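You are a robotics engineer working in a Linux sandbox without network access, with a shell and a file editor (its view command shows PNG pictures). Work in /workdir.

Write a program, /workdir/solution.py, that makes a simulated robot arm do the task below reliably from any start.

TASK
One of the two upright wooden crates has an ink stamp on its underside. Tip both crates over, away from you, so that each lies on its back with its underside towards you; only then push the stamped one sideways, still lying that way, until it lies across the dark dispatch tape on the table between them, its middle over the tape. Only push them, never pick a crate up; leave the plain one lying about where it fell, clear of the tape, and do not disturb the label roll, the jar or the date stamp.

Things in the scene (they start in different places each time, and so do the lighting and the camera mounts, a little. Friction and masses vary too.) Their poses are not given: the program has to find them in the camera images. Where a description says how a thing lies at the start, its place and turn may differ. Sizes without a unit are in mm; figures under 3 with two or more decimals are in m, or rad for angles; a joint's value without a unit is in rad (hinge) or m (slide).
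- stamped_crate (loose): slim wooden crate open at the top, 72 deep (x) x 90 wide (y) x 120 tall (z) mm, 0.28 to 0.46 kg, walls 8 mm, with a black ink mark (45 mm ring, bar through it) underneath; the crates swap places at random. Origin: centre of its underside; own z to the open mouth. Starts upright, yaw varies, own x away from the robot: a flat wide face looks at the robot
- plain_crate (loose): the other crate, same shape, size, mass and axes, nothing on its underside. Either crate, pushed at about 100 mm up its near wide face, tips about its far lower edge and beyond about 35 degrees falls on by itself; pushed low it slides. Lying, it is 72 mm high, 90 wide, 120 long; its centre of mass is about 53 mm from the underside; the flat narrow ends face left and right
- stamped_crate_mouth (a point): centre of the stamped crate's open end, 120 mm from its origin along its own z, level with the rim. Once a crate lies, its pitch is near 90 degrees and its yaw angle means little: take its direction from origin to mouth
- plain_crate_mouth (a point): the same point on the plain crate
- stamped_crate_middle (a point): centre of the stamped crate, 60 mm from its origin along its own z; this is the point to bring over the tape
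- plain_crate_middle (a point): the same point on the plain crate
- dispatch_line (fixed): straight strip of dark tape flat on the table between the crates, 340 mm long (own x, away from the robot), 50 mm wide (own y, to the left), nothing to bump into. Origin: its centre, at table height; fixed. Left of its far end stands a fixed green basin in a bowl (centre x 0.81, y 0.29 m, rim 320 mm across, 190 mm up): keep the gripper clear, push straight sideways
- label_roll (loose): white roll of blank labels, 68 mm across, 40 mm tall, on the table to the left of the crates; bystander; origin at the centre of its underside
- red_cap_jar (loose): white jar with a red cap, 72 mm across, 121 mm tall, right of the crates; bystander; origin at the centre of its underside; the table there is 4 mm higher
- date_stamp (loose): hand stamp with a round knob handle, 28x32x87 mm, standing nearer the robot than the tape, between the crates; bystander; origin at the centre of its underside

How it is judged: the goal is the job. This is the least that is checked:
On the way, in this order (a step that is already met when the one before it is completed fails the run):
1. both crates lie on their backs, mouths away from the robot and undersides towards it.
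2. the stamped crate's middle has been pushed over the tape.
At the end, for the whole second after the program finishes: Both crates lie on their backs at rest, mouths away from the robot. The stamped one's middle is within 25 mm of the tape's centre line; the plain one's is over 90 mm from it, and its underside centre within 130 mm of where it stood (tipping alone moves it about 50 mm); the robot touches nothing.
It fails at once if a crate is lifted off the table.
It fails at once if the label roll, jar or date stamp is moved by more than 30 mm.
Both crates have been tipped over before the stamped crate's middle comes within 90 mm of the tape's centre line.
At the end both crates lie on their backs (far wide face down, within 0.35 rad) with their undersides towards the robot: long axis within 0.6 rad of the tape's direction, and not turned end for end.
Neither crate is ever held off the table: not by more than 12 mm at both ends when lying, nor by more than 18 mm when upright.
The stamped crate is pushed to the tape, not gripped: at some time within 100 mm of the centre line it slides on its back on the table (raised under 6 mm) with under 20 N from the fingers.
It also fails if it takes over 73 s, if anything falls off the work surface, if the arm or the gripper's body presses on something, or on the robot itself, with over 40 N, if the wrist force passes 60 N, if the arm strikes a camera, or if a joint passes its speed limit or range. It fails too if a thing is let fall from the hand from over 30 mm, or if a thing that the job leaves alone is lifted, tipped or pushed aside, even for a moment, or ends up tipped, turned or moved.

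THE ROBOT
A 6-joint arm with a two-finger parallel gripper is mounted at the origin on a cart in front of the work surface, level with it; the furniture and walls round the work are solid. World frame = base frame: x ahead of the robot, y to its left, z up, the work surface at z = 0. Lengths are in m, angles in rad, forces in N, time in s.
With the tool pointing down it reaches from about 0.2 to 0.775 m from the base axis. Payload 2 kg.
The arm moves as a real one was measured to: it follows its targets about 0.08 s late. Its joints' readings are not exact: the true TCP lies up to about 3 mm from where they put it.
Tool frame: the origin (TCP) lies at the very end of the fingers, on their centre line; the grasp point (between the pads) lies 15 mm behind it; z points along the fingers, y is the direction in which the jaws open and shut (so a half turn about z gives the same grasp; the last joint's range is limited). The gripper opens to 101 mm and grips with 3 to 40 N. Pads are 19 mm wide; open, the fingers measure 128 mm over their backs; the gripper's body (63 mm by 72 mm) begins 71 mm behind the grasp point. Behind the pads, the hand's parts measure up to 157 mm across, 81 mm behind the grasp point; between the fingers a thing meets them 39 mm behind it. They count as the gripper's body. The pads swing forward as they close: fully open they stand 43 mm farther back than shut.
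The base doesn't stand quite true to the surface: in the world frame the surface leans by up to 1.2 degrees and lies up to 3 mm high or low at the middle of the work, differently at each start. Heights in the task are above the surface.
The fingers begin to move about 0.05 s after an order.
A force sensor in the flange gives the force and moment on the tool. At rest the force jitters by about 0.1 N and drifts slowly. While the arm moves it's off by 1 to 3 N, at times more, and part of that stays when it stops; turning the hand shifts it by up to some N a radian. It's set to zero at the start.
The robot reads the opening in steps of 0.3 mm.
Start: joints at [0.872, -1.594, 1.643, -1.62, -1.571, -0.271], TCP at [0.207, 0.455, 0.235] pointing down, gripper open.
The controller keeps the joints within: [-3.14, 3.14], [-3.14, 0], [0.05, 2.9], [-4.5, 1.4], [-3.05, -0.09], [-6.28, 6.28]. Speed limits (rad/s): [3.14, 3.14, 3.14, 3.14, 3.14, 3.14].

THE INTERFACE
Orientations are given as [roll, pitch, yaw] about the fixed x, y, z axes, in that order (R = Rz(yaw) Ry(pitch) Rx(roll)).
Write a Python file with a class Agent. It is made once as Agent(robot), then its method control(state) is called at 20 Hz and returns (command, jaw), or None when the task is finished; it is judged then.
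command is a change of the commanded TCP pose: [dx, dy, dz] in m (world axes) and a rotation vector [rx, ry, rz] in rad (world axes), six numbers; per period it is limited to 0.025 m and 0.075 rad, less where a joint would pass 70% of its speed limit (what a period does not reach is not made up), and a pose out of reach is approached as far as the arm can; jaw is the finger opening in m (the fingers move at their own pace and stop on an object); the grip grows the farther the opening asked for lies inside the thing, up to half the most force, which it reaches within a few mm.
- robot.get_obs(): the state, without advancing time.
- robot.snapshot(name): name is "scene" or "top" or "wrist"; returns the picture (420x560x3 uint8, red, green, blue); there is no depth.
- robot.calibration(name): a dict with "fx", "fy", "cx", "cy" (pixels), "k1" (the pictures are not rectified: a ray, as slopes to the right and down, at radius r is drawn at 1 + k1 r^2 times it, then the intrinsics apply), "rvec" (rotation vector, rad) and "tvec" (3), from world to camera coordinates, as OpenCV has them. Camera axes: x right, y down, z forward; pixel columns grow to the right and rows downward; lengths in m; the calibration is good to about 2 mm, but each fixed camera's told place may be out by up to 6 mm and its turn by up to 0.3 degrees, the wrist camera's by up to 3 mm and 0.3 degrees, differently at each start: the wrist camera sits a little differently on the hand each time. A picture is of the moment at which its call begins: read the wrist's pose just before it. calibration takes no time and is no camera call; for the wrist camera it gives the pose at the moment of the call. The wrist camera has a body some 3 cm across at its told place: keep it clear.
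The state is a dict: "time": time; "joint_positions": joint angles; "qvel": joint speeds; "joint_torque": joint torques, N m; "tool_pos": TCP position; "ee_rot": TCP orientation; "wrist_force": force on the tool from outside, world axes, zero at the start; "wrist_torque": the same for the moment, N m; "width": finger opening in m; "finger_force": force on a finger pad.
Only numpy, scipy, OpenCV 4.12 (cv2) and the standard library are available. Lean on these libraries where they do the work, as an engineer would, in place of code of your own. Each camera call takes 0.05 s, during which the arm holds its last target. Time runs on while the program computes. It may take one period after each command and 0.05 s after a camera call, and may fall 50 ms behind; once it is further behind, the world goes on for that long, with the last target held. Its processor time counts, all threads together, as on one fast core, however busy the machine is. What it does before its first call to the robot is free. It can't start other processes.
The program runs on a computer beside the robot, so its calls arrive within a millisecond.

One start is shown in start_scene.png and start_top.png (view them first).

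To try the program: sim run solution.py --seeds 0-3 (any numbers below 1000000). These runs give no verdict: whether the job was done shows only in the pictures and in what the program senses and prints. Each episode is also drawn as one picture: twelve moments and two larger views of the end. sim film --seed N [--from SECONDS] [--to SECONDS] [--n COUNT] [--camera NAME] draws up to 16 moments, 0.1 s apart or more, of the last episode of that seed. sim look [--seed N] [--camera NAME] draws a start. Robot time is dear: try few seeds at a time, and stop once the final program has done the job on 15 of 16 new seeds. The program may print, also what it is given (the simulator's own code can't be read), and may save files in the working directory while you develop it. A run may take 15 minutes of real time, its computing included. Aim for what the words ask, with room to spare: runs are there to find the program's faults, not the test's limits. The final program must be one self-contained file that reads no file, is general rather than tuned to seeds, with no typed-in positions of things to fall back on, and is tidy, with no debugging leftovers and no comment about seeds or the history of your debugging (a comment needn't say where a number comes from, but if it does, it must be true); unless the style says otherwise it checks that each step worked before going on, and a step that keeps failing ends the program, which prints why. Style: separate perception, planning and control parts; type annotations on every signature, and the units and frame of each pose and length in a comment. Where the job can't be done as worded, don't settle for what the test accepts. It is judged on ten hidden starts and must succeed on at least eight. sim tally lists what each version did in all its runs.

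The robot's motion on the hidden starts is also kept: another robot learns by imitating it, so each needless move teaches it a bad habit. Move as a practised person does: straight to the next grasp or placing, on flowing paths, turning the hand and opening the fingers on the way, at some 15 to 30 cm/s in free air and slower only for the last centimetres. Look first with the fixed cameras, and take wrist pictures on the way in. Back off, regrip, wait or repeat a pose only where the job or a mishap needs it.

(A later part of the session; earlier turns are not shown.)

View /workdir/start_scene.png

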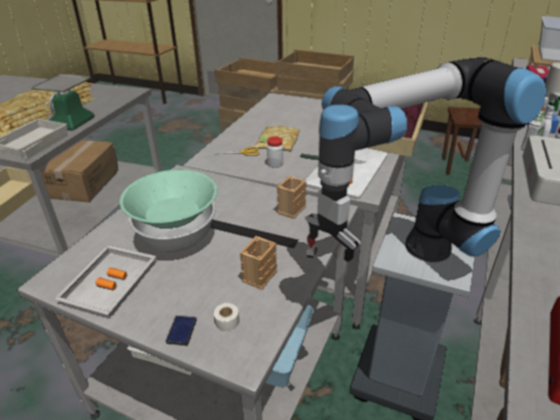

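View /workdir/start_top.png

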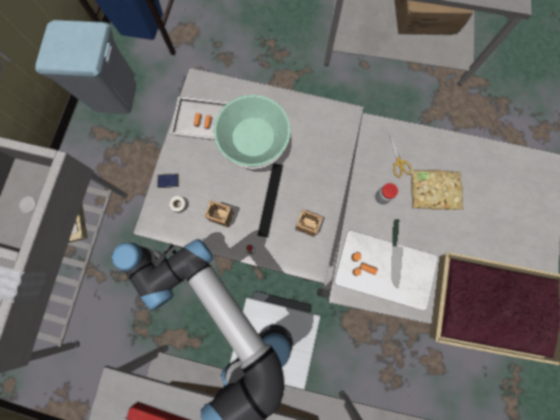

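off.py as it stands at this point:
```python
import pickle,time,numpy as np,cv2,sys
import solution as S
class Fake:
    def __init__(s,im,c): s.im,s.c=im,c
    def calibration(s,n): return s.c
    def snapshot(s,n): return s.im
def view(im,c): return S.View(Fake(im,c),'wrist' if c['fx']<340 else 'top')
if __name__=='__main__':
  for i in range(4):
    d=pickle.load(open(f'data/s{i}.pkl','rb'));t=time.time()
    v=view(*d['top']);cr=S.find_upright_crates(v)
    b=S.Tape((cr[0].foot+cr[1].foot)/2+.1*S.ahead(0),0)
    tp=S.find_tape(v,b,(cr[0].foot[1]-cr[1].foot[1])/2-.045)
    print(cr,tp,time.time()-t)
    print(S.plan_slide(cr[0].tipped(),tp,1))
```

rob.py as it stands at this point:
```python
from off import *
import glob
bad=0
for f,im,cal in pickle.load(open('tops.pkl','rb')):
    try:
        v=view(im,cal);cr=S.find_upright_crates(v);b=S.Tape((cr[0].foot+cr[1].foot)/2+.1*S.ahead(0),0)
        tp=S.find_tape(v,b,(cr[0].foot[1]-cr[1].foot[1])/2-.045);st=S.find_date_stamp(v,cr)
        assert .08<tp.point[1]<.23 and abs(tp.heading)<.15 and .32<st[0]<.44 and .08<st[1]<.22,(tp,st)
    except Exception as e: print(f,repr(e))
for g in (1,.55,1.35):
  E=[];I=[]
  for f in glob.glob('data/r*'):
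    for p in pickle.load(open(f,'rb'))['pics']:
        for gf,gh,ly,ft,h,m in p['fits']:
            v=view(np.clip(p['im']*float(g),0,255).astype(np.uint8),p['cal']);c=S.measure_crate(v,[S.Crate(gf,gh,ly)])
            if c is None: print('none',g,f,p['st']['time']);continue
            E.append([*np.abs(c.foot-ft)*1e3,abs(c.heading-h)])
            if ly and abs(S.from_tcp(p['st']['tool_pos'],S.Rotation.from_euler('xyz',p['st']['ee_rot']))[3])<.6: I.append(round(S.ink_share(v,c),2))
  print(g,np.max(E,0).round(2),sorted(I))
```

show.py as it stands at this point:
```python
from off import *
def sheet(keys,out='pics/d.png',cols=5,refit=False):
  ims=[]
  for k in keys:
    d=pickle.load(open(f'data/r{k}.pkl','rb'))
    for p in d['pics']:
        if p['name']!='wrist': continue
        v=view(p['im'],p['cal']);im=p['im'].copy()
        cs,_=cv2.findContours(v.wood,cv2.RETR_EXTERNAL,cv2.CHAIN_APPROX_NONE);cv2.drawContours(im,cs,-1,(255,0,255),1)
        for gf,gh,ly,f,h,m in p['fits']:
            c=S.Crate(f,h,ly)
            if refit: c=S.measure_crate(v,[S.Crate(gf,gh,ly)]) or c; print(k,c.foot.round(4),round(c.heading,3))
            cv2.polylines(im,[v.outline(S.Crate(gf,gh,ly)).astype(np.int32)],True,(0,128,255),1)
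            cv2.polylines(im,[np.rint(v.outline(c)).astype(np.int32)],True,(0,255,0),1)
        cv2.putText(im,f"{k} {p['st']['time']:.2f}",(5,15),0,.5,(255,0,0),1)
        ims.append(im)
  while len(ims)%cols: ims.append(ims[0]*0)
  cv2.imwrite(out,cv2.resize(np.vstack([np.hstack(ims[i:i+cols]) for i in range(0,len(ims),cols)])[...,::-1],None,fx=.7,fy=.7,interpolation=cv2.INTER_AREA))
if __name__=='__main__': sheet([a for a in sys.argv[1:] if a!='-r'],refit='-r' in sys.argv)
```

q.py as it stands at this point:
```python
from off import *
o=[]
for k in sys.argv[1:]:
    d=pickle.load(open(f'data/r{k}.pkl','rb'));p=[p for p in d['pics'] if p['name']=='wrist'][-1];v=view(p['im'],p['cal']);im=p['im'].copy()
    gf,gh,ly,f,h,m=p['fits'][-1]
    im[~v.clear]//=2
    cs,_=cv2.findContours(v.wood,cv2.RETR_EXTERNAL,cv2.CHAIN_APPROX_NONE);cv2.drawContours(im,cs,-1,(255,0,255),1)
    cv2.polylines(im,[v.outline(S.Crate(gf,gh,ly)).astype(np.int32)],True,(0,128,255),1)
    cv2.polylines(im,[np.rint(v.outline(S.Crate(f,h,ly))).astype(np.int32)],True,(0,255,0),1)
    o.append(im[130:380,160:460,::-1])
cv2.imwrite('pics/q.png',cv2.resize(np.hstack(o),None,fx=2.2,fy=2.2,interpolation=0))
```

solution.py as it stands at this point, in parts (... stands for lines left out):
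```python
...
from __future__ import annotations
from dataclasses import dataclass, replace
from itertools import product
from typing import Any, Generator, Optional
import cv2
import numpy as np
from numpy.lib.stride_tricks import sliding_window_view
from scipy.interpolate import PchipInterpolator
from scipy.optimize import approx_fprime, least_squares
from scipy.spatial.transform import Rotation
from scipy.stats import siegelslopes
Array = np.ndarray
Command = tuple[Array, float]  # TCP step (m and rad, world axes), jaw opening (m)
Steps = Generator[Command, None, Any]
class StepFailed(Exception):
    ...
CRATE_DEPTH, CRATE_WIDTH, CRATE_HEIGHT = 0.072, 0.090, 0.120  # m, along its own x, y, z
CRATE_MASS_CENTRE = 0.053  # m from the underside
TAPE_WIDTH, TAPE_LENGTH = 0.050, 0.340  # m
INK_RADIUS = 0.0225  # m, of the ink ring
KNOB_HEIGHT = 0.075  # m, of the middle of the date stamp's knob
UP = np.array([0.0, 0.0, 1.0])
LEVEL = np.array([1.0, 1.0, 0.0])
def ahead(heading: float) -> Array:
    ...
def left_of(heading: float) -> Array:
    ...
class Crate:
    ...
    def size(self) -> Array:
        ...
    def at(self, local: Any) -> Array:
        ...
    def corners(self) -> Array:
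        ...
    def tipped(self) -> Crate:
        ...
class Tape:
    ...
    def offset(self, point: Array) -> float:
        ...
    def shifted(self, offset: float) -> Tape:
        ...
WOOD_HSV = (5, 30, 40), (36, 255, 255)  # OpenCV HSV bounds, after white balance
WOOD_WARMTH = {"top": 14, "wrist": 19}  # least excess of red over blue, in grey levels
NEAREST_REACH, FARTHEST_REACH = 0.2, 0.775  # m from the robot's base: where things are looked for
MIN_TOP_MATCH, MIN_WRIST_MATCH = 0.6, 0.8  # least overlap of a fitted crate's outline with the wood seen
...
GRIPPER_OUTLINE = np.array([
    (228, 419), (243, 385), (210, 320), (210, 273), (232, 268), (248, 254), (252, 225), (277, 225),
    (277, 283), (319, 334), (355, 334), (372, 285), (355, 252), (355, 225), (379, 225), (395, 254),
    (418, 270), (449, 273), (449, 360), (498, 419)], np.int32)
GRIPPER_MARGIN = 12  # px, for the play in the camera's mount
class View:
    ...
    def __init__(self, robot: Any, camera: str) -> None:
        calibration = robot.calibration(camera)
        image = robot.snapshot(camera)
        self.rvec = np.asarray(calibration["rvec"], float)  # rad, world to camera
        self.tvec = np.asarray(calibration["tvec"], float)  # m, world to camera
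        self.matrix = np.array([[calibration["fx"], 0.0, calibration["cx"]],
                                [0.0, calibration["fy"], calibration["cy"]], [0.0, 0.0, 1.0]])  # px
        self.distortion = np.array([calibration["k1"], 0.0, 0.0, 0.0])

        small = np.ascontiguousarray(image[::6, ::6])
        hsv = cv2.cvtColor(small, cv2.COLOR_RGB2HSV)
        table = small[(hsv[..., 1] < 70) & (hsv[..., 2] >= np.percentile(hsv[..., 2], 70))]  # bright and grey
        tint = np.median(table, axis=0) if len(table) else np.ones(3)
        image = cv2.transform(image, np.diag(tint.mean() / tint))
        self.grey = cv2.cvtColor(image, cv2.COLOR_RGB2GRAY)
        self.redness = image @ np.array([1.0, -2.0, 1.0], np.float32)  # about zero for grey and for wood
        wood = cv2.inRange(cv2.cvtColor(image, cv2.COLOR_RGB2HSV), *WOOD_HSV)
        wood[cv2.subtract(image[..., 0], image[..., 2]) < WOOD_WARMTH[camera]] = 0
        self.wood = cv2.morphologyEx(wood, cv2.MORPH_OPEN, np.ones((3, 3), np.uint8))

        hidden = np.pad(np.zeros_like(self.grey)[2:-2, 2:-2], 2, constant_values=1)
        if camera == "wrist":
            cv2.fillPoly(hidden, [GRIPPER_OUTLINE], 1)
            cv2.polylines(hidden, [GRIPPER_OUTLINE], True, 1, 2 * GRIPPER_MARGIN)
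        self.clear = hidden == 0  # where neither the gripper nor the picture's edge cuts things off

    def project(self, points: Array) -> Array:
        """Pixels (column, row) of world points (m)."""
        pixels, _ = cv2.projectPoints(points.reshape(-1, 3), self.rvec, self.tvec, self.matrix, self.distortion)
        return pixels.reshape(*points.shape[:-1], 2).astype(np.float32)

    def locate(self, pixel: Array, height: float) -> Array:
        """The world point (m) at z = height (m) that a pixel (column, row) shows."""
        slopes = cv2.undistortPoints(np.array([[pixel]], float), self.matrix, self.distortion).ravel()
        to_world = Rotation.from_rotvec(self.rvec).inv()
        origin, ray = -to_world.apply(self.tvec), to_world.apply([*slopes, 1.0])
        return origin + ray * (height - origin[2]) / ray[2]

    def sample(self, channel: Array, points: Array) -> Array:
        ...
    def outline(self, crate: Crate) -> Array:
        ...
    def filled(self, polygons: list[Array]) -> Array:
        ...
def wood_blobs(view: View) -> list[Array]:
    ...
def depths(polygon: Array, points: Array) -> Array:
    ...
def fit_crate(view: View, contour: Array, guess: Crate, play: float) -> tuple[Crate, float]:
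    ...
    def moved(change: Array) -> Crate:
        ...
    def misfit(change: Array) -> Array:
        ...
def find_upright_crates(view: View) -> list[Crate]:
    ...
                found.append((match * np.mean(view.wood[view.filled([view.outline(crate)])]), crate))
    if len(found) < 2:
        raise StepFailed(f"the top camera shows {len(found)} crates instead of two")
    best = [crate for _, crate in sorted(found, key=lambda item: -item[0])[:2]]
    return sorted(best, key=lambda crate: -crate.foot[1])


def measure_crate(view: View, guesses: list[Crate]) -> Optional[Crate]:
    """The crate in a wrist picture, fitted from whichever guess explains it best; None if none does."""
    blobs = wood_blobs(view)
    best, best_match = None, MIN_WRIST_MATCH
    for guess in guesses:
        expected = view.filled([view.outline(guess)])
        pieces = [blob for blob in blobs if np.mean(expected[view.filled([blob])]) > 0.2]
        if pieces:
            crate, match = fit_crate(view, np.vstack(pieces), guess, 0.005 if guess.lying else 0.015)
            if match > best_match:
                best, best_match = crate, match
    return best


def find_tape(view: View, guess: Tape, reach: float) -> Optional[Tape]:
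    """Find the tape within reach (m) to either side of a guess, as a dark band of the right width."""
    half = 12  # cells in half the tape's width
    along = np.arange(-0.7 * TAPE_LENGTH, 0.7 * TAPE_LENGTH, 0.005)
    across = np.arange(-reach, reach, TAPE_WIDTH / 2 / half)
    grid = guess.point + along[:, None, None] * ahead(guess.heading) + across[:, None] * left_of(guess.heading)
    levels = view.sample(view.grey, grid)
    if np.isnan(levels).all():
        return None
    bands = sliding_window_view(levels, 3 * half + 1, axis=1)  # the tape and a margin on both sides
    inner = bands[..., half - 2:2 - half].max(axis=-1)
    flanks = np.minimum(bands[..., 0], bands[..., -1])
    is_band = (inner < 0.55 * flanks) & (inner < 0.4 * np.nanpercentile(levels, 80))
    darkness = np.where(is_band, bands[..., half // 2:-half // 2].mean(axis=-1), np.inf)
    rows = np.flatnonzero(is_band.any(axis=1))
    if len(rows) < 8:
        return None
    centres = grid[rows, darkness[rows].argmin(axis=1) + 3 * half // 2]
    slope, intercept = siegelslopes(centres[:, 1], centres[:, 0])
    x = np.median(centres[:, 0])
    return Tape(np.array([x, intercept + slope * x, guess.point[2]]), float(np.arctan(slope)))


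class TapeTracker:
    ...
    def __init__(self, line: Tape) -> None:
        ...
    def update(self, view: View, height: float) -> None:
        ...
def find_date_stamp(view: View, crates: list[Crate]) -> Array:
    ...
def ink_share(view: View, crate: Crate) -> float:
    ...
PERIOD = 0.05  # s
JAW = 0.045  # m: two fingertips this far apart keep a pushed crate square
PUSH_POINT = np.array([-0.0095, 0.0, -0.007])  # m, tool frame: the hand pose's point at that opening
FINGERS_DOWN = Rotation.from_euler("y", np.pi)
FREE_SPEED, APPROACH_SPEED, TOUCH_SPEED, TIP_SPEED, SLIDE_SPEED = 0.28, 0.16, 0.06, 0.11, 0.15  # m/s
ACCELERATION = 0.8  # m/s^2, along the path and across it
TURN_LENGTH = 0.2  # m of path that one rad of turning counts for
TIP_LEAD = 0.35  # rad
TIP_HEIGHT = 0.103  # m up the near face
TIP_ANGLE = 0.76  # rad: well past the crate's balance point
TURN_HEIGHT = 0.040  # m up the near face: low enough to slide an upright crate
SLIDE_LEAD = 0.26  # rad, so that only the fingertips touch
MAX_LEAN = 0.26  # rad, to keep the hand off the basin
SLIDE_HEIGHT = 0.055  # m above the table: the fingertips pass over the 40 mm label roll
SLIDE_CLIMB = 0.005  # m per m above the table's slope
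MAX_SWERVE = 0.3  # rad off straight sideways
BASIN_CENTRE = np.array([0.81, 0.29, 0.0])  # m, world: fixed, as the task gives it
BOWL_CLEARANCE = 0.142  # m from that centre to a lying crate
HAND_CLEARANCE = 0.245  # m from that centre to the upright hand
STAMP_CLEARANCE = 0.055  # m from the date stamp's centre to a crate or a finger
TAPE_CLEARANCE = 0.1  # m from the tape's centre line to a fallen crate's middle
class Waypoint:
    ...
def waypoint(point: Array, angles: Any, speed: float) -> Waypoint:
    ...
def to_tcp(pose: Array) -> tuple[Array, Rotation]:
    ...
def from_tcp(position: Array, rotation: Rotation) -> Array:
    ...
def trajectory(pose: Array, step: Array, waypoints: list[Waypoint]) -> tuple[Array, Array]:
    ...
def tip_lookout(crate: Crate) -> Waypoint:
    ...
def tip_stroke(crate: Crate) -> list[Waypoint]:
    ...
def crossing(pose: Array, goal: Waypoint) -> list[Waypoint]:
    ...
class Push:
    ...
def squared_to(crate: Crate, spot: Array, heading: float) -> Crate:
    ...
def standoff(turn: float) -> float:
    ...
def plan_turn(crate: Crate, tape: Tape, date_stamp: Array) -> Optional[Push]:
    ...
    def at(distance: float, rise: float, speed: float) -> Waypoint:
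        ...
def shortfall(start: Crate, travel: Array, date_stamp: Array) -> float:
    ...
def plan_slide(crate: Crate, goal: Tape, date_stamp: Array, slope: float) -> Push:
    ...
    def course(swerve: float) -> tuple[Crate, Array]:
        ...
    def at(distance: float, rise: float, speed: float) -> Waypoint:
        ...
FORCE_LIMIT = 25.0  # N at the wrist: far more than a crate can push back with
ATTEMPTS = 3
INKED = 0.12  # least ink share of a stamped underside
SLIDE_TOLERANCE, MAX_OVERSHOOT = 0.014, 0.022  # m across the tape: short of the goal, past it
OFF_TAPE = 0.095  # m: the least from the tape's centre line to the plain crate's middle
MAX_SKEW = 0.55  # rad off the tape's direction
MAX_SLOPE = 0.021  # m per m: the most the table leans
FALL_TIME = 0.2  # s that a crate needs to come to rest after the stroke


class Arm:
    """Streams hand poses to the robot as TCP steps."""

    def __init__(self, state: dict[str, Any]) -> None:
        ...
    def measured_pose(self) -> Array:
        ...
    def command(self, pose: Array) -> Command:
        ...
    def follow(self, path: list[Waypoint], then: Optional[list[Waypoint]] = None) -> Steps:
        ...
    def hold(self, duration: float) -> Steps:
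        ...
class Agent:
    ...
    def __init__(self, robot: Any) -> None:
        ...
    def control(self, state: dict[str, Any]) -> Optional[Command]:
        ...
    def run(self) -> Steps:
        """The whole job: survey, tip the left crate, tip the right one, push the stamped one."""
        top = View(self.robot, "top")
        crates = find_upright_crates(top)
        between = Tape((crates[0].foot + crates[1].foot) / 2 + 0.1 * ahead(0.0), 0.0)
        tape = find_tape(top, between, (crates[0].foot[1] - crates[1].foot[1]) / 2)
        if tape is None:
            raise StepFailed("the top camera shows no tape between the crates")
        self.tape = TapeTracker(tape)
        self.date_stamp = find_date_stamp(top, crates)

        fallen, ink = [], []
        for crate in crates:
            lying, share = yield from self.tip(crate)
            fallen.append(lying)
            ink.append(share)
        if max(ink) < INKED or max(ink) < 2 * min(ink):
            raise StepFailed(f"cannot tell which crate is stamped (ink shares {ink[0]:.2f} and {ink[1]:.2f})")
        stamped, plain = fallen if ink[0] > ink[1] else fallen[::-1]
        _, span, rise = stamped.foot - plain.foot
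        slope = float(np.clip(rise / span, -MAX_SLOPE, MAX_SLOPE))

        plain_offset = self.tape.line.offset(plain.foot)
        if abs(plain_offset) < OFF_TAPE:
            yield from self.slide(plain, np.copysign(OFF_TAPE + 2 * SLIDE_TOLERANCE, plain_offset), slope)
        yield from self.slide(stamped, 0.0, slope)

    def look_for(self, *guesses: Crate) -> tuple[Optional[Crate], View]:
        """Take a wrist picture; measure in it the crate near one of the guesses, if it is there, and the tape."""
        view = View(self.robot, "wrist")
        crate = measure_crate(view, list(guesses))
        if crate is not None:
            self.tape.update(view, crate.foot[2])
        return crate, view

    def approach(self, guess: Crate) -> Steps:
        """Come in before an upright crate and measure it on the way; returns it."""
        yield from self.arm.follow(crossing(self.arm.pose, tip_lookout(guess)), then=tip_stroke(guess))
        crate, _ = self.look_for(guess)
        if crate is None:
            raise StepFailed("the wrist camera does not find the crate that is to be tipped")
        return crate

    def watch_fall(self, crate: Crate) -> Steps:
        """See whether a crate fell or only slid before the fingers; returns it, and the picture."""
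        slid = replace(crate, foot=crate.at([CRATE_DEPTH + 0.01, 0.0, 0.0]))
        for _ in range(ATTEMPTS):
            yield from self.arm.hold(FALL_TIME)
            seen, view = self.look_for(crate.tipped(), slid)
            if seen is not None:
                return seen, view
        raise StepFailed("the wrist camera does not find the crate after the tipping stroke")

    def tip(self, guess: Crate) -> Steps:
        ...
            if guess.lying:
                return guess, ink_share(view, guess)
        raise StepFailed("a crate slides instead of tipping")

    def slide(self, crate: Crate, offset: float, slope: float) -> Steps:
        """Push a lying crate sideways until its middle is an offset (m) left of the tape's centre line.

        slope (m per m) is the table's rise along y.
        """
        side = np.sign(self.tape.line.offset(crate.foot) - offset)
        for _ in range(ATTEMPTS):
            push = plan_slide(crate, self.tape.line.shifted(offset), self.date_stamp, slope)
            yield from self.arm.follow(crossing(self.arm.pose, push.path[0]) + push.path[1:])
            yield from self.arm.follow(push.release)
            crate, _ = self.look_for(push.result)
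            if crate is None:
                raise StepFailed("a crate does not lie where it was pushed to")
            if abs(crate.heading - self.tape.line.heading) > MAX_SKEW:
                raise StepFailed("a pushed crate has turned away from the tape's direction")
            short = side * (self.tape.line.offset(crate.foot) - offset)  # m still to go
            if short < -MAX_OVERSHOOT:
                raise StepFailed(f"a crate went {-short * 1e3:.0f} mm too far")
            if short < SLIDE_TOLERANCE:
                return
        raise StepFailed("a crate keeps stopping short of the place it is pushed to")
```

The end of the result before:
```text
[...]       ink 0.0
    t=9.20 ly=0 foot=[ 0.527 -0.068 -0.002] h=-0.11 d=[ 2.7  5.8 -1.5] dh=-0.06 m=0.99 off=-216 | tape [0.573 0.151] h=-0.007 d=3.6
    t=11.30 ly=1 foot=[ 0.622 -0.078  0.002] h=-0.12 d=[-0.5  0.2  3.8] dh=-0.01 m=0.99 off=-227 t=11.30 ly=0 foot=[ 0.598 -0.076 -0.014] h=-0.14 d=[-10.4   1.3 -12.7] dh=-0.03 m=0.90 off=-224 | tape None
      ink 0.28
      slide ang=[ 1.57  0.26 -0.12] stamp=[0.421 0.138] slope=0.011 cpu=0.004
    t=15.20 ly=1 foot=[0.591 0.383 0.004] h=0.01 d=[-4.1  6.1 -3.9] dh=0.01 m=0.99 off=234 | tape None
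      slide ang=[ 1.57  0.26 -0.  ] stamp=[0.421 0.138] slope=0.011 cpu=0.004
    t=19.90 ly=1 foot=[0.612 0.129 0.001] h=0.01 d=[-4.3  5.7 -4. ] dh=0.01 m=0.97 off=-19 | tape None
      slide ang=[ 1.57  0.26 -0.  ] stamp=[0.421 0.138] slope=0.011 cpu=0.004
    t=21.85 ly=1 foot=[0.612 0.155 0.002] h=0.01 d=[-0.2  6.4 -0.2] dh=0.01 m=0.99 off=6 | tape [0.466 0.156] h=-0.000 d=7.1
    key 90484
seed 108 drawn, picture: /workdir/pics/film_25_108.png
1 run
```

```bash
cd /workdir; python - <<'E'
s=open('solution.py').read()
s=s.replace('''guesses: list[Crate]) -> Optional[Crate]:
    """The crate in a wrist picture, fitted from whichever guess explains it best; None if none does."""''','''guesses: list[Crate], play: float) -> Optional[Crate]:
    """The crate in a wrist picture, fitted from whichever guess explains it best; None if none does.

    play (m) is as in fit_crate.
    """''').replace("guess, 0.005 if guess.lying else 0.015)","guess, play)")
s=s.replace("def look_for(self, *guesses: Crate)","def look_for(self, guesses: list[Crate], play: float = MEASURED_PLAY)").replace("measure_crate(view, list(guesses))","measure_crate(view, guesses, play)")
s=s.replace("self.look_for(guess)","self.look_for([guess], TABLE_PLAY)").replace("self.look_for(crate.tipped(), slid)","self.look_for([crate.tipped(), slid])").replace("self.look_for(push.result)","self.look_for([push.result])")
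s=s.replace("FALL_TIME = ","TABLE_PLAY, MEASURED_PLAY = 0.015, 0.005  # m: doubt in the table's z, before and after measuring it\nFALL_TIME = ")
s=s.replace("        yield from self.slide(stamped, 0.0, slope)\n",'''        stamped = yield from self.slide(stamped, 0.0, slope)
        print(f"Done: the stamped crate ({'left' if ink[0] > ink[1] else 'right'}) lies "
              f"{abs(self.tape.line.offset(stamped.foot)) * 1e3:.0f} mm from the tape's centre line.")
''')
s=s.replace("            if short < SLIDE_TOLERANCE:\n                return\n","            if short < SLIDE_TOLERANCE:\n                return crate\n").replace("        slope (m per m) is the table's rise along y.","        slope (m per m) is the table's rise along y. Returns the crate as it then lies.")
open('solution.py','w').write(s)
E
awk 'length>120' solution.py; sim run solution.py --seeds 500-503
```

```text
seed 500: ran (18.15 s)
  peaks (forces smoothed over 0.04 s; joint_speed as a share of its limit): {'wrist_N': 2.87, 'joint_speed': 0.47}
  printed:
    Done: the stamped crate (left) lies 6 mm from the tape's centre line.
seed 501: ran (13.65 s)
  peaks (forces smoothed over 0.04 s; joint_speed as a share of its limit): {'wrist_N': 2.85, 'joint_speed': 0.51}
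  printed:
    Done: the stamped crate (right) lies 1 mm from the tape's centre line.
seed 502: ran (14.95 s)
  peaks (forces smoothed over 0.04 s; joint_speed as a share of its limit): {'wrist_N': 3.01, 'joint_speed': 0.45}
  printed:
    Done: the stamped crate (left) lies 2 mm from the tape's centre line.
seed 503: ran (15.3 s)
  peaks (forces smoothed over 0.04 s; joint_speed as a share of its limit): {'wrist_N': 3.25, 'joint_speed': 0.47}
  printed:
    Done: the stamped crate (left) lies 0 mm from the tape's centre line.
seed 500 drawn, picture: /workdir/pics/film_29_500.png
seed 501 drawn, picture: /workdir/pics/film_29_501.png
seed 502 drawn, picture: /workdir/pics/film_29_502.png
seed 503 drawn, picture: /workdir/pics/film_29_503.png
4 run
```

View /workdir/pics/film_29_500.png

```bash
cd /workdir; sim run solution.py --seeds 504-507 | grep -v drawn;  sim run solution.py --seeds 508-511 | grep -v drawn
```

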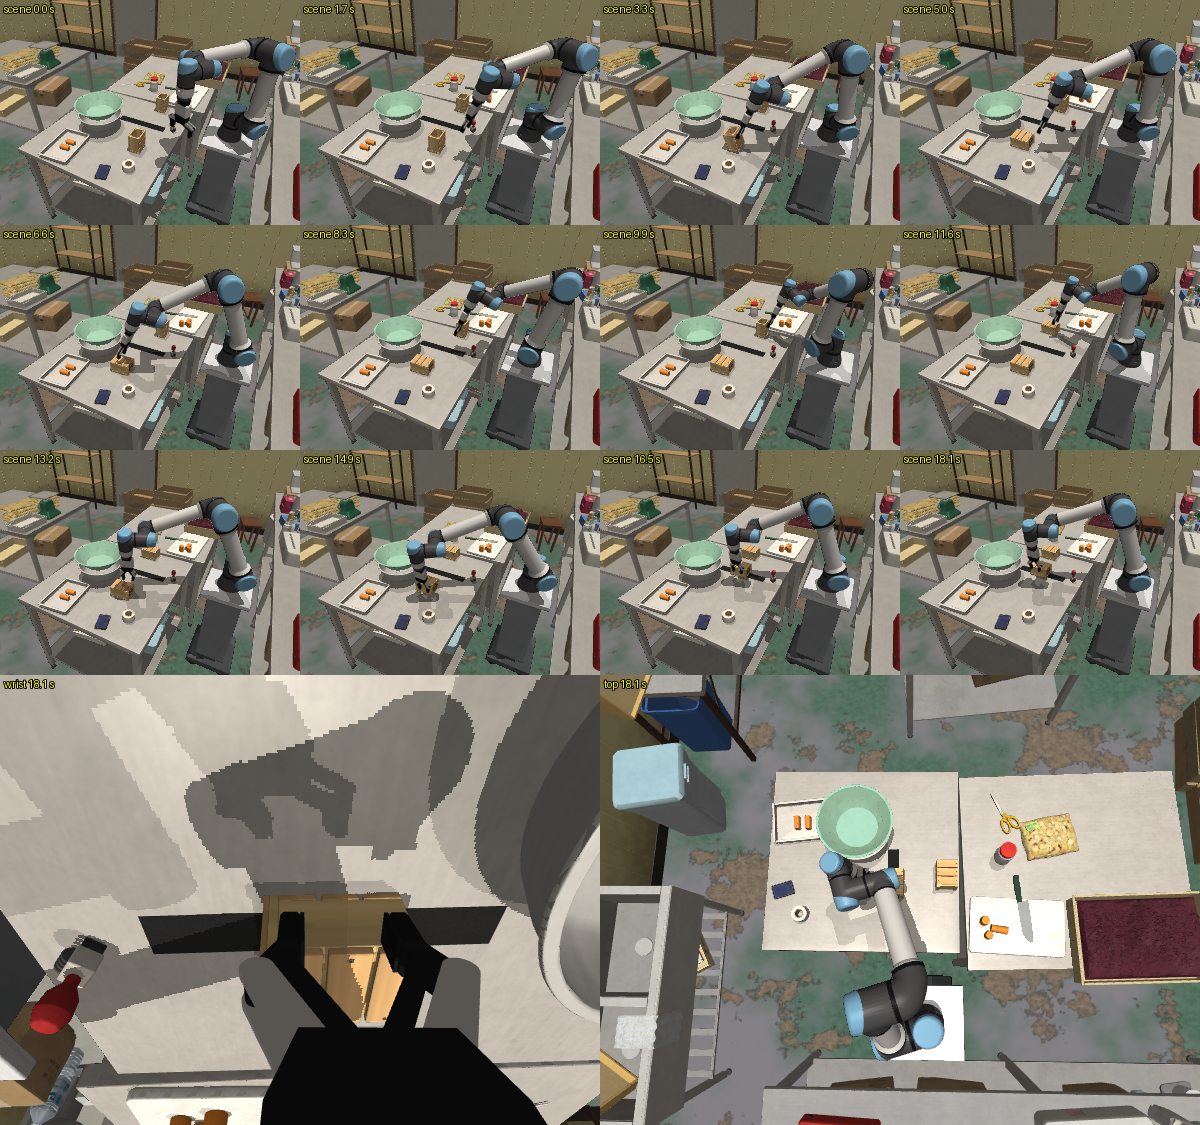

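```text
seed 504: ran (14.35 s)
  peaks (forces smoothed over 0.04 s; joint_speed as a share of its limit): {'wrist_N': 3.42, 'joint_speed': 0.53}
  printed:
    Done: the stamped crate (left) lies 2 mm from the tape's centre line.
seed 505: ran (15.1 s)
  peaks (forces smoothed over 0.04 s; joint_speed as a share of its limit): {'wrist_N': 3.65, 'joint_speed': 0.46}
  printed:
    Done: the stamped crate (left) lies 1 mm from the tape's centre line.
seed 506: ran (13.25 s)
  peaks (forces smoothed over 0.04 s; joint_speed as a share of its limit): {'wrist_N': 2.63, 'joint_speed': 0.5}
  printed:
    Done: the stamped crate (right) lies 1 mm from the tape's centre line.
seed 507: ran (13.45 s)
  peaks (forces smoothed over 0.04 s; joint_speed as a share of its limit): {'wrist_N': 3.43, 'joint_speed': 0.51}
  printed:
    Done: the stamped crate (right) lies 0 mm from the tape's centre line.
4 run
seed 508: ran (15.1 s)
  peaks (forces smoothed over 0.04 s; joint_speed as a share of its limit): {'wrist_N': 3.44, 'joint_speed': 0.51}
  printed:
    Done: the stamped crate (left) lies 2 mm from the tape's centre line.
seed 509: ran (14.1 s)
  peaks (forces smoothed over 0.04 s; joint_speed as a share of its limit): {'wrist_N': 3.57, 'joint_speed': 0.47}
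  printed:
    Done: the stamped crate (left) lies 3 mm from the tape's centre line.
seed 510: ran (13.3 s)
  peaks (forces smoothed over 0.04 s; joint_speed as a share of its limit): {'wrist_N': 3.66, 'joint_speed': 0.54}
  printed:
    Done: the stamped crate (right) lies 2 mm from the tape's centre line.
seed 511: ran (13.7 s)
  peaks (forces smoothed over 0.04 s; joint_speed as a share of its limit): {'wrist_N': 2.97, 'joint_speed': 0.49}
  printed:
    Done: the stamped crate (right) lies 3 mm from the tape's centre line.
4 run
```

```bash
cd /workdir; cat solution.py hooks.py > dev.py; sim run dev.py --seeds 500 | tee log; python show.py $(awk '/key/{print $2}' log)
```

View /workdir/pics/d.png

```text
seed 500: ran (18.25 s)
  peaks (forces smoothed over 0.04 s; joint_speed as a share of its limit): {'wrist_N': 2.87, 'joint_speed': 0.47}
  printed:
    [(array([ 0.496,  0.379, -0.   ]), 0.07), (array([ 0.532, -0.098, -0.   ]), 0.03)]
    | tape [0.571 0.135] h=0.007 d=-6.1
    t=2.10 ly=0 foot=[ 0.49  0.38 -0.01] h=0.07 d=[-6.5  0.9 -9.8] dh=0.00 m=0.99 off=246 | tape None
    t=4.15 ly=1 foot=[ 0.586  0.386 -0.008] h=0.06 d=[ 0.8 -1.1  1.5] dh=-0.01 m=0.93 off=251 t=4.15 ly=0 foot=[ 0.563  0.385 -0.009] h=0.06 d=[-8.8 -1.4  0.7] dh=-0.01 m=0.94 off=250 | tape None
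    t=4.80 ly=0 foot=[ 0.559  0.381 -0.024] h=-0.05 d=[ -3.7  -3.9 -15. ] dh=-0.11 m=0.88 off=246 | tape [0.521 0.123] h=0.007 d=-11.7
    t=6.95 ly=1 foot=[ 0.587  0.388 -0.019] h=0.12 d=[-68.   11.7   5. ] dh=0.17 m=0.90 off=265 t=6.95 ly=0 foot=[ 0.556  0.381 -0.029] h=-0.18 d=[-85.4   4.2  -5. ] dh=-0.13 m=0.77 off=259 | tape None
      ink 0.21
    t=9.15 ly=0 foot=[ 0.522 -0.09  -0.002] h=-0.00 d=[-10.2   8.2  -1.6] dh=-0.03 m=0.99 off=-212 | tape [0.566 0.137] h=0.017 d=14.4
    t=11.15 ly=1 foot=[ 0.62  -0.091  0.001] h=-0.01 d=[ 2.  -0.7  2.4] dh=-0.01 m=0.99 off=-221 t=11.15 ly=0 foot=[ 0.59  -0.094 -0.007] h=-0.16 d=[-13.3  -4.5  -5. ] dh=-0.16 m=0.86 off=-225 | tape [0.688 0.138] h=0.007 d=7.1
      ink 0.0
      slide ang=[-1.57  0.26  0.05] stamp=[0.357 0.118] slope=-0.021 cpu=0.008
    t=16.80 ly=1 foot=[ 0.584  0.131 -0.008] h=-0.01 d=[ 2.2 -6.   5. ] dh=-0.01 m=0.99 off=-6 | tape None
    Done: the stamped crate (left) lies 6 mm from the tape's centre line.
    key 31771
seed 500 drawn, picture: /workdir/pics/film_38_500.png
1 run
```

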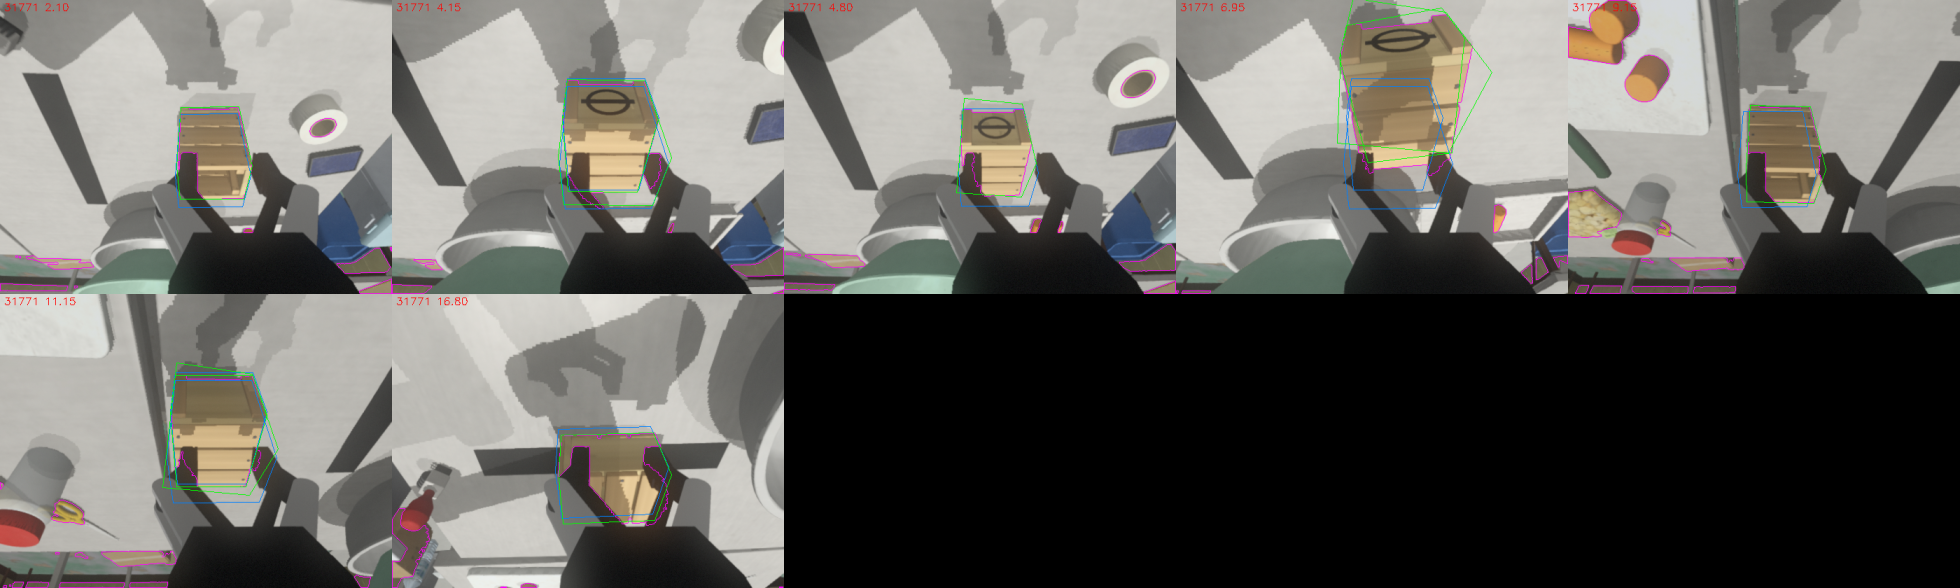

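```bash
cd /workdir; python - <<'E'
s=open('solution.py').read()
a=s.index("        wood = cv2.inRange"); b=s.index("    def project")
s=s[:a]+'''
        hidden = np.pad(np.zeros_like(self.grey)[2:-2, 2:-2], 2, constant_values=1)
        if camera == "wrist":
            cv2.fillPoly(hidden, [GRIPPER_OUTLINE], 1)
            cv2.polylines(hidden, [GRIPPER_OUTLINE], True, 1, 2 * GRIPPER_MARGIN)
        self.clear = hidden == 0  # where neither the gripper nor the picture's edge cuts things off

        wood = cv2.inRange(cv2.cvtColor(image, cv2.COLOR_RGB2HSV), *WOOD_HSV)
        wood[cv2.subtract(image[..., 0], image[..., 2]) < WOOD_WARMTH[camera]] = 0
        wood[cv2.erode(hidden, np.ones((5, 5), np.uint8)) > 0] = 0  # glare tints the gripper like wood
        self.wood = cv2.morphologyEx(wood, cv2.MORPH_OPEN, np.ones((3, 3), np.uint8))

'''+s[b:]
s=s.replace("best, best_match = None, MIN_WRIST_MATCH","best, to_beat = None, MIN_WRIST_MATCH").replace("            if match > best_match:\n                best, best_match = crate, match","            if match > to_beat:\n                best, to_beat = crate, match + 0.025")
s=s.replace("    play (m) is as in fit_crate.","    The likeliest guess comes first: a later one must be clearly better. play (m) is as in fit_crate.")
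s=s.replace("inner < 0.4 * np.nanpercentile","inner < 0.5 * np.nanpercentile")
open('solution.py','w').write(s)
E
cat > rob2.py <<'E'
from off import *
import glob
def fit(v,g,play):
    e=v.filled([v.outline(g)]);P=[b for b in S.wood_blobs(v) if np.mean(e[v.filled([b])])>.2]
    return S.fit_crate(v,np.vstack(P),g,play)
for g in (1,.6,1.3):
  A=[];B=[];C=[];T=[]
  for f in glob.glob('data/r*'):
    pics=pickle.load(open(f,'rb'))['pics'];v=view(pics[0]['im'],pics[0]['cal'])
    try: cr=S.find_upright_crates(v)
    except: continue
    tp=S.find_tape(v,S.Tape((cr[0].foot+cr[1].foot)/2+.1*S.ahead(0),0),(cr[0].foot[1]-cr[1].foot[1])/2);ts=[]
    for p in pics:
        if not p['fits'] or (f.endswith('31771.pkl') and 4.5<p['st']['time']<7): continue
        gf,gh,ly,ft,h,m=p['fits'][0];G=S.Crate(gf,gh,ly)
        v=view(np.clip(p['im']*float(g),0,255).astype(np.uint8),p['cal'])
        c,m=fit(v,G,.005 if ly else .015);d=round(float(np.linalg.norm(c.foot-ft)*1e3))
        tr=S.TapeTracker(tp);tr.update(v,c.foot[2]);ts.append(round(tr.offsets[0]*1e3) if tr.offsets else None)
        if not ly: A.append((round(m,2),d))
        elif abs(S.from_tcp(p['st']['tool_pos'],S.Rotation.from_euler('xyz',p['st']['ee_rot']))[3])<.6:
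            B.append((round(m,2),round(fit(v,S.Crate(G.at([-.014,0,0]),gh,False),.005)[1],2),d))
        else: C.append((round(m,2),d))
    T.append(ts)
  print(g,'up',sorted(A)[:3],max(a[1] for a in A),'\n fall',sorted(B,key=lambda b:b[0]-b[1])[:5],max(b[2] for b in B),'\n end',sorted(C)[:4],[c[1] for c in C]); print(T)
E
python rob2.py; sed -i 's/\[S.Crate(gf,gh,ly)\])/[S.Crate(gf,gh,ly)],.005 if ly else .015)/' rob.py show.py; sed -i 's/\/2-.045)/\/2)/' rob.py;  python rob.py
```

```text
1 up [(0.99, 0), (0.99, 0), (0.99, 0)] 1 
 fall [(0.91, 0.99, 0), (0.99, 0.89, 0), (0.99, 0.89, 0), (0.99, 0.89, 0), (0.99, 0.89, 0)] 1 
 end [(0.98, 0), (0.98, 0), (0.98, 0), (0.99, 0)] [0, 0, 0, 0, 0, 29, 0, 0, 1, 0, 0, 1]
[[7, 7, 5, 7, 9], [1, 3, None, 5, 1], [-5, -5, -3, -3, -4], [-12, -12, -7, -10, -14], [5, None, 3, 3, -1], [-5, -4, -3, -3, -3, -3], [3, 3, 3, 5, 7, None, None, None, 9], [-1, -1, 3, 3, None], [-1, 1, 1, None, 5], [5, 3, 5, 5, 3]]
0.6 up [(0.99, 1), (0.99, 1), (0.99, 2)] 5 
 fall [(0.91, 0.99, 1), (0.99, 0.9, 1), (0.99, 0.89, 1), (0.99, 0.89, 1), (0.99, 0.89, 2)] 2 
 end [(0.97, 1), (0.98, 2), (0.98, 30), (0.99, 1)] [1, 2, 1, 1, 2, 30, 2, 2, 1, 1, 2, 2]
[[7, 7, 7, 9, 11], [1, 1, None, 5, 1], [-7, -5, -1, -3, -3], [-12, -12, -7, -10, -14], [5, None, 3, 5, -2], [-5, -5, -3, -3, -3, -3], [None, 3, 2, 4, 9, None, None, None, 11], [-1, -1, 5, 5, -7], [-1, 1, 3, None, 5], [5, 3, 7, 7, 3]]
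1.3 up [(0.99, 0), (0.99, 0), (0.99, 0)] 2 
 fall [(0.91, 0.99, 2), (0.96, 0.91, 1), (0.99, 0.89, 1), (0.99, 0.89, 2), (0.99, 0.89, 0)] 2 
 end [(0.96, 1), (0.97, 1), (0.98, 28), (0.99, 0)] [1, 0, 1, 1, 1, 28, 1, 1, 1, 1, 1, 1]
[[7, 7, 5, 7, 9], [3, 3, None, 4, 1], [-4, -5, -3, -3, -5], [-12, -12, -7, -10, -14], [5, None, 3, 3, -1], [-3, -3, -3, -3, -3, -3], [3, 4, 3, 5, 7, None, None, None, 9], [1, -1, 3, 3, -7], [-1, 1, 1, None, 5], [5, 3, 5, 5, 3]]
1 [ 7.76 17.3  22.53  0.45] [0.0, 0.0, 0.0, 0.0, 0.0, 0.0, 0.0, 0.0, 0.0, 0.0, 0.0, 0.21, 0.26, 0.27, 0.28, 0.28, 0.29, 0.3, 0.31, 0.31, 0.31, 0.32]
0.55 [10.45 18.94 24.22  0.39] [0.0, 0.0, 0.0, 0.0, 0.0, 0.0, 0.0, 0.0, 0.0, 0.0, 0.0, 0.23, 0.27, 0.27, 0.28, 0.28, 0.3, 0.3, 0.31, 0.31, 0.32, 0.32]
1.35 [ 9.18 16.84 22.56  0.4 ] [0.0, 0.0, 0.0, 0.0, 0.0, 0.0, 0.0, 0.0, 0.0, 0.0, 0.0, 0.21, 0.27, 0.27, 0.27, 0.28, 0.28, 0.29, 0.3, 0.31, 0.31, 0.32]
```

```bash
cd /workdir; for r in 600-603 604-607; do sim run solution.py --seeds $r | grep -v -e drawn -e printed; done
```

```text
seed 600: ran (13.55 s)
  peaks (forces smoothed over 0.04 s; joint_speed as a share of its limit): {'wrist_N': 3.42, 'joint_speed': 0.51}
    Done: the stamped crate (right) lies 0 mm from the tape's centre line.
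seed 601: ran (13.5 s)
  peaks (forces smoothed over 0.04 s; joint_speed as a share of its limit): {'wrist_N': 2.52, 'joint_speed': 0.5}
    Done: the stamped crate (right) lies 0 mm from the tape's centre line.
seed 602: ran (14.7 s)
  peaks (forces smoothed over 0.04 s; joint_speed as a share of its limit): {'wrist_N': 3.05, 'joint_speed': 0.51}
    Done: the stamped crate (left) lies 0 mm from the tape's centre line.
seed 603: ran (15.05 s)
  peaks (forces smoothed over 0.04 s; joint_speed as a share of its limit): {'wrist_N': 2.85, 'joint_speed': 0.43}
    Done: the stamped crate (left) lies 1 mm from the tape's centre line.
4 run
seed 604: ran (12.9 s)
  peaks (forces smoothed over 0.04 s; joint_speed as a share of its limit): {'wrist_N': 3.23, 'joint_speed': 0.51}
    Done: the stamped crate (right) lies 2 mm from the tape's centre line.
seed 605: ran (14.9 s)
  peaks (forces smoothed over 0.04 s; joint_speed as a share of its limit): {'wrist_N': 2.78, 'joint_speed': 0.5}
    Done: the stamped crate (left) lies 0 mm from the tape's centre line.
seed 606: ran (14.65 s)
  peaks (forces smoothed over 0.04 s; joint_speed as a share of its limit): {'wrist_N': 3.64, 'joint_speed': 0.48}
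    Done: the stamped crate (left) lies 1 mm from the tape's centre line.
seed 607: ran (13.05 s)
  peaks (forces smoothed over 0.04 s; joint_speed as a share of its limit): {'wrist_N': 2.84, 'joint_speed': 0.52}
    Done: the stamped crate (right) lies 0 mm from the tape's centre line.
4 run
```

```bash
cd /workdir; for r in 608-611 612-615; do sim run solution.py --seeds $r | grep -v -e drawn -e printed; done; sim tally | tail -5; python - <<'E'
import cv2,glob,numpy as np
o=[]
for s in range(600,616):
    im=cv2.imread(glob.glob(f'pics/film_*_{s}.png')[0]);t=np.hstack([cv2.resize(im[825:1075,130:520],(250,160),interpolation=3),cv2.resize(im[790:990,740:1040],(240,160),interpolation=3)]);cv2.putText(t,str(s),(3,15),0,.5,(0,0,255),2);o.append(t)
cv2.imwrite('pics/q.png',np.vstack([np.hstack(o[i:i+4]) for i in range(0,16,4)]))
E
```

View /workdir/pics/q.png

```text
seed 608: ran (13.9 s)
  peaks (forces smoothed over 0.04 s; joint_speed as a share of its limit): {'wrist_N': 3.54, 'joint_speed': 0.53}
    Done: the stamped crate (left) lies 2 mm from the tape's centre line.
seed 609: ran (13.15 s)
  peaks (forces smoothed over 0.04 s; joint_speed as a share of its limit): {'wrist_N': 3.62, 'joint_speed': 0.49}
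    Done: the stamped crate (right) lies 0 mm from the tape's centre line.
seed 610: ran (13.15 s)
  peaks (forces smoothed over 0.04 s; joint_speed as a share of its limit): {'wrist_N': 2.64, 'joint_speed': 0.52}
    Done: the stamped crate (right) lies 1 mm from the tape's centre line.
seed 611: ran (14.15 s)
  peaks (forces smoothed over 0.04 s; joint_speed as a share of its limit): {'wrist_N': 3.31, 'joint_speed': 0.53}
    Done: the stamped crate (right) lies 1 mm from the tape's centre line.
4 run
seed 612: ran (13.75 s)
  peaks (forces smoothed over 0.04 s; joint_speed as a share of its limit): {'wrist_N': 3.4, 'joint_speed': 0.47}
    Done: the stamped crate (left) lies 2 mm from the tape's centre line.
seed 613: ran (14.4 s)
  peaks (forces smoothed over 0.04 s; joint_speed as a share of its limit): {'wrist_N': 3.22, 'joint_speed': 0.48}
    Done: the stamped crate (left) lies 4 mm from the tape's centre line.
seed 614: ran (14.35 s)
  peaks (forces smoothed over 0.04 s; joint_speed as a share of its limit): {'wrist_N': 3.2, 'joint_speed': 0.51}
    Done: the stamped crate (left) lies 1 mm from the tape's centre line.
seed 615: ran (13.6 s)
  peaks (forces smoothed over 0.04 s; joint_speed as a share of its limit): {'wrist_N': 3.32, 'joint_speed': 0.49}
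    Done: the stamped crate (right) lies 1 mm from the tape's centre line.
4 run
version 8, devf.py: 1 runs, on seeds 108; peak wrist force 8 N, highest fall 0 mm, largest shift of a thing to be left alone 0 mm
version 9, devf.py: 1 runs, on seeds 108; peak wrist force 8 N, highest fall 2 mm, largest shift of a thing to be left alone 0 mm
version 10, solution.py: 12 runs, on seeds 500-511; peak wrist force 4 N, highest fall 3 mm, largest shift of a thing to be left alone 0 mm
version 11, dev.py: 1 runs, on seeds 500; peak wrist force 3 N, highest fall 2 mm, largest shift of a thing to be left alone 0 mm
version 12, solution.py as it stands: 16 runs, on seeds 600-615; peak wrist force 4 N, highest fall 3 mm, largest shift of a thing to be left alone 0 mm
```

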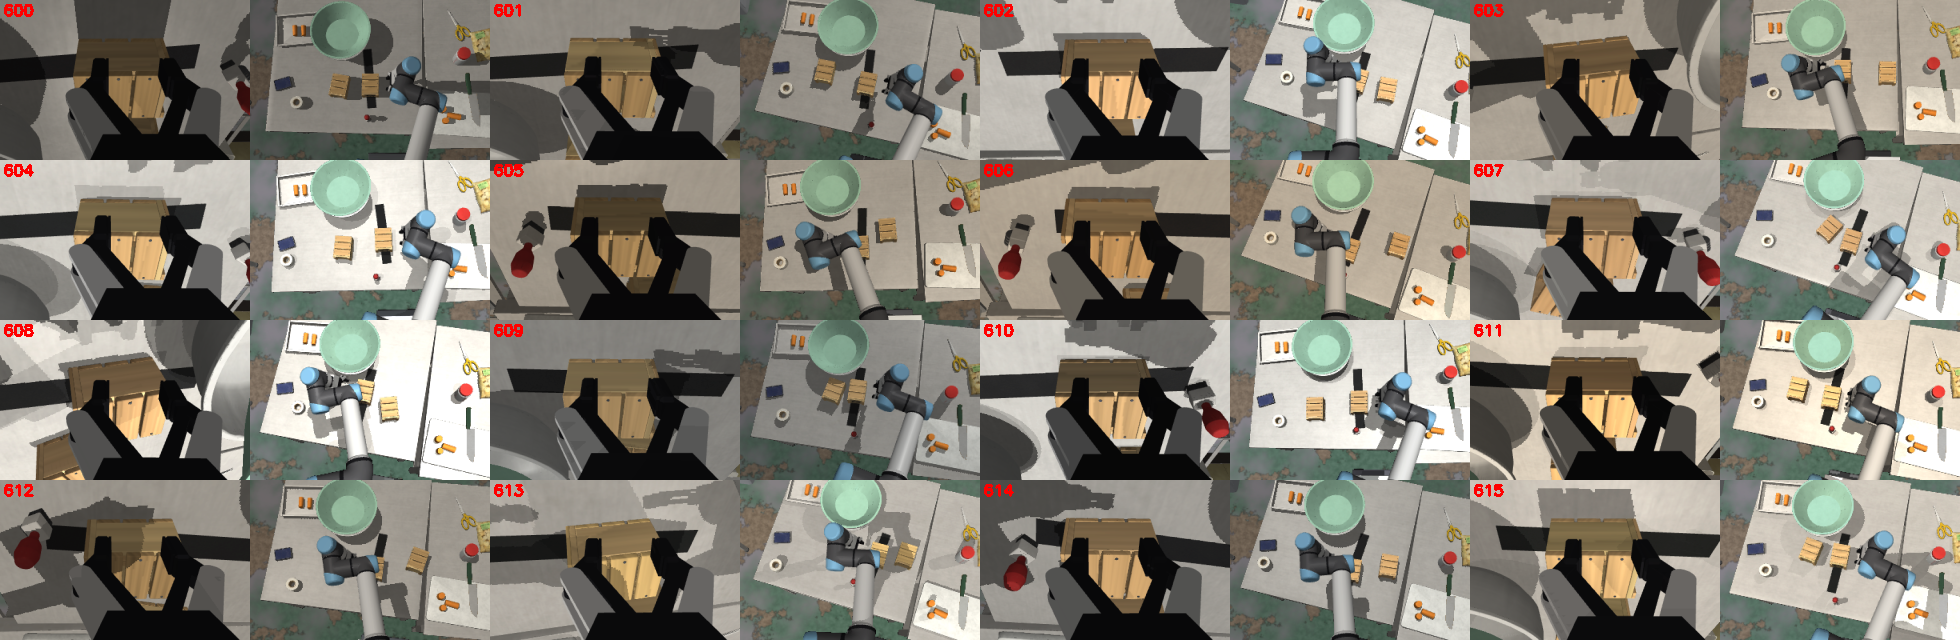

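```bash
cd /workdir; sim tally; grep -n -i -e seed -e debug -e "open(" solution.py; wc -l solution.py; rm -rf dev.py devf.py force.py log tops.pkl looks __pycache__
```

```text
version 1, cap.py: 8 runs, on seeds 0-7; peak wrist force 0 N, highest fall 0 mm, largest shift of a thing to be left alone 0 mm
version 2, dev.py: 1 runs, on seeds 1; peak wrist force 2 N, highest fall 0 mm, largest shift of a thing to be left alone 0 mm
version 3, dev.py: 1 runs, on seeds 1; peak wrist force 3 N, highest fall 3 mm, largest shift of a thing to be left alone 0 mm
version 4, dev.py: 2 runs, on seeds 0-1; peak wrist force 8 N, highest fall 1 mm, largest shift of a thing to be left alone 0 mm
version 5, dev.py: 4 runs, on seeds 102,108,114,139; peak wrist force 4 N, highest fall 2 mm, largest shift of a thing to be left alone 0 mm
version 6, dev.py: 4 runs, on seeds 111,114,124,137; peak wrist force 62 N, highest fall 1 mm, largest shift of a thing to be left alone 9 mm
version 7, dev.py: 3 runs, on seeds 0,102,124; peak wrist force 4 N, highest fall 2 mm, largest shift of a thing to be left alone 0 mm
version 8, devf.py: 1 runs, on seeds 108; peak wrist force 8 N, highest fall 0 mm, largest shift of a thing to be left alone 0 mm
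version 9, devf.py: 1 runs, on seeds 108; peak wrist force 8 N, highest fall 2 mm, largest shift of a thing to be left alone 0 mm
version 10, solution.py: 12 runs, on seeds 500-511; peak wrist force 4 N, highest fall 3 mm, largest shift of a thing to be left alone 0 mm
version 11, dev.py: 1 runs, on seeds 500; peak wrist force 3 N, highest fall 2 mm, largest shift of a thing to be left alone 0 mm
version 12, solution.py as it stands: 16 runs, on seeds 600-615; peak wrist force 4 N, highest fall 3 mm, largest shift of a thing to be left alone 0 mm
657 solution.py
```

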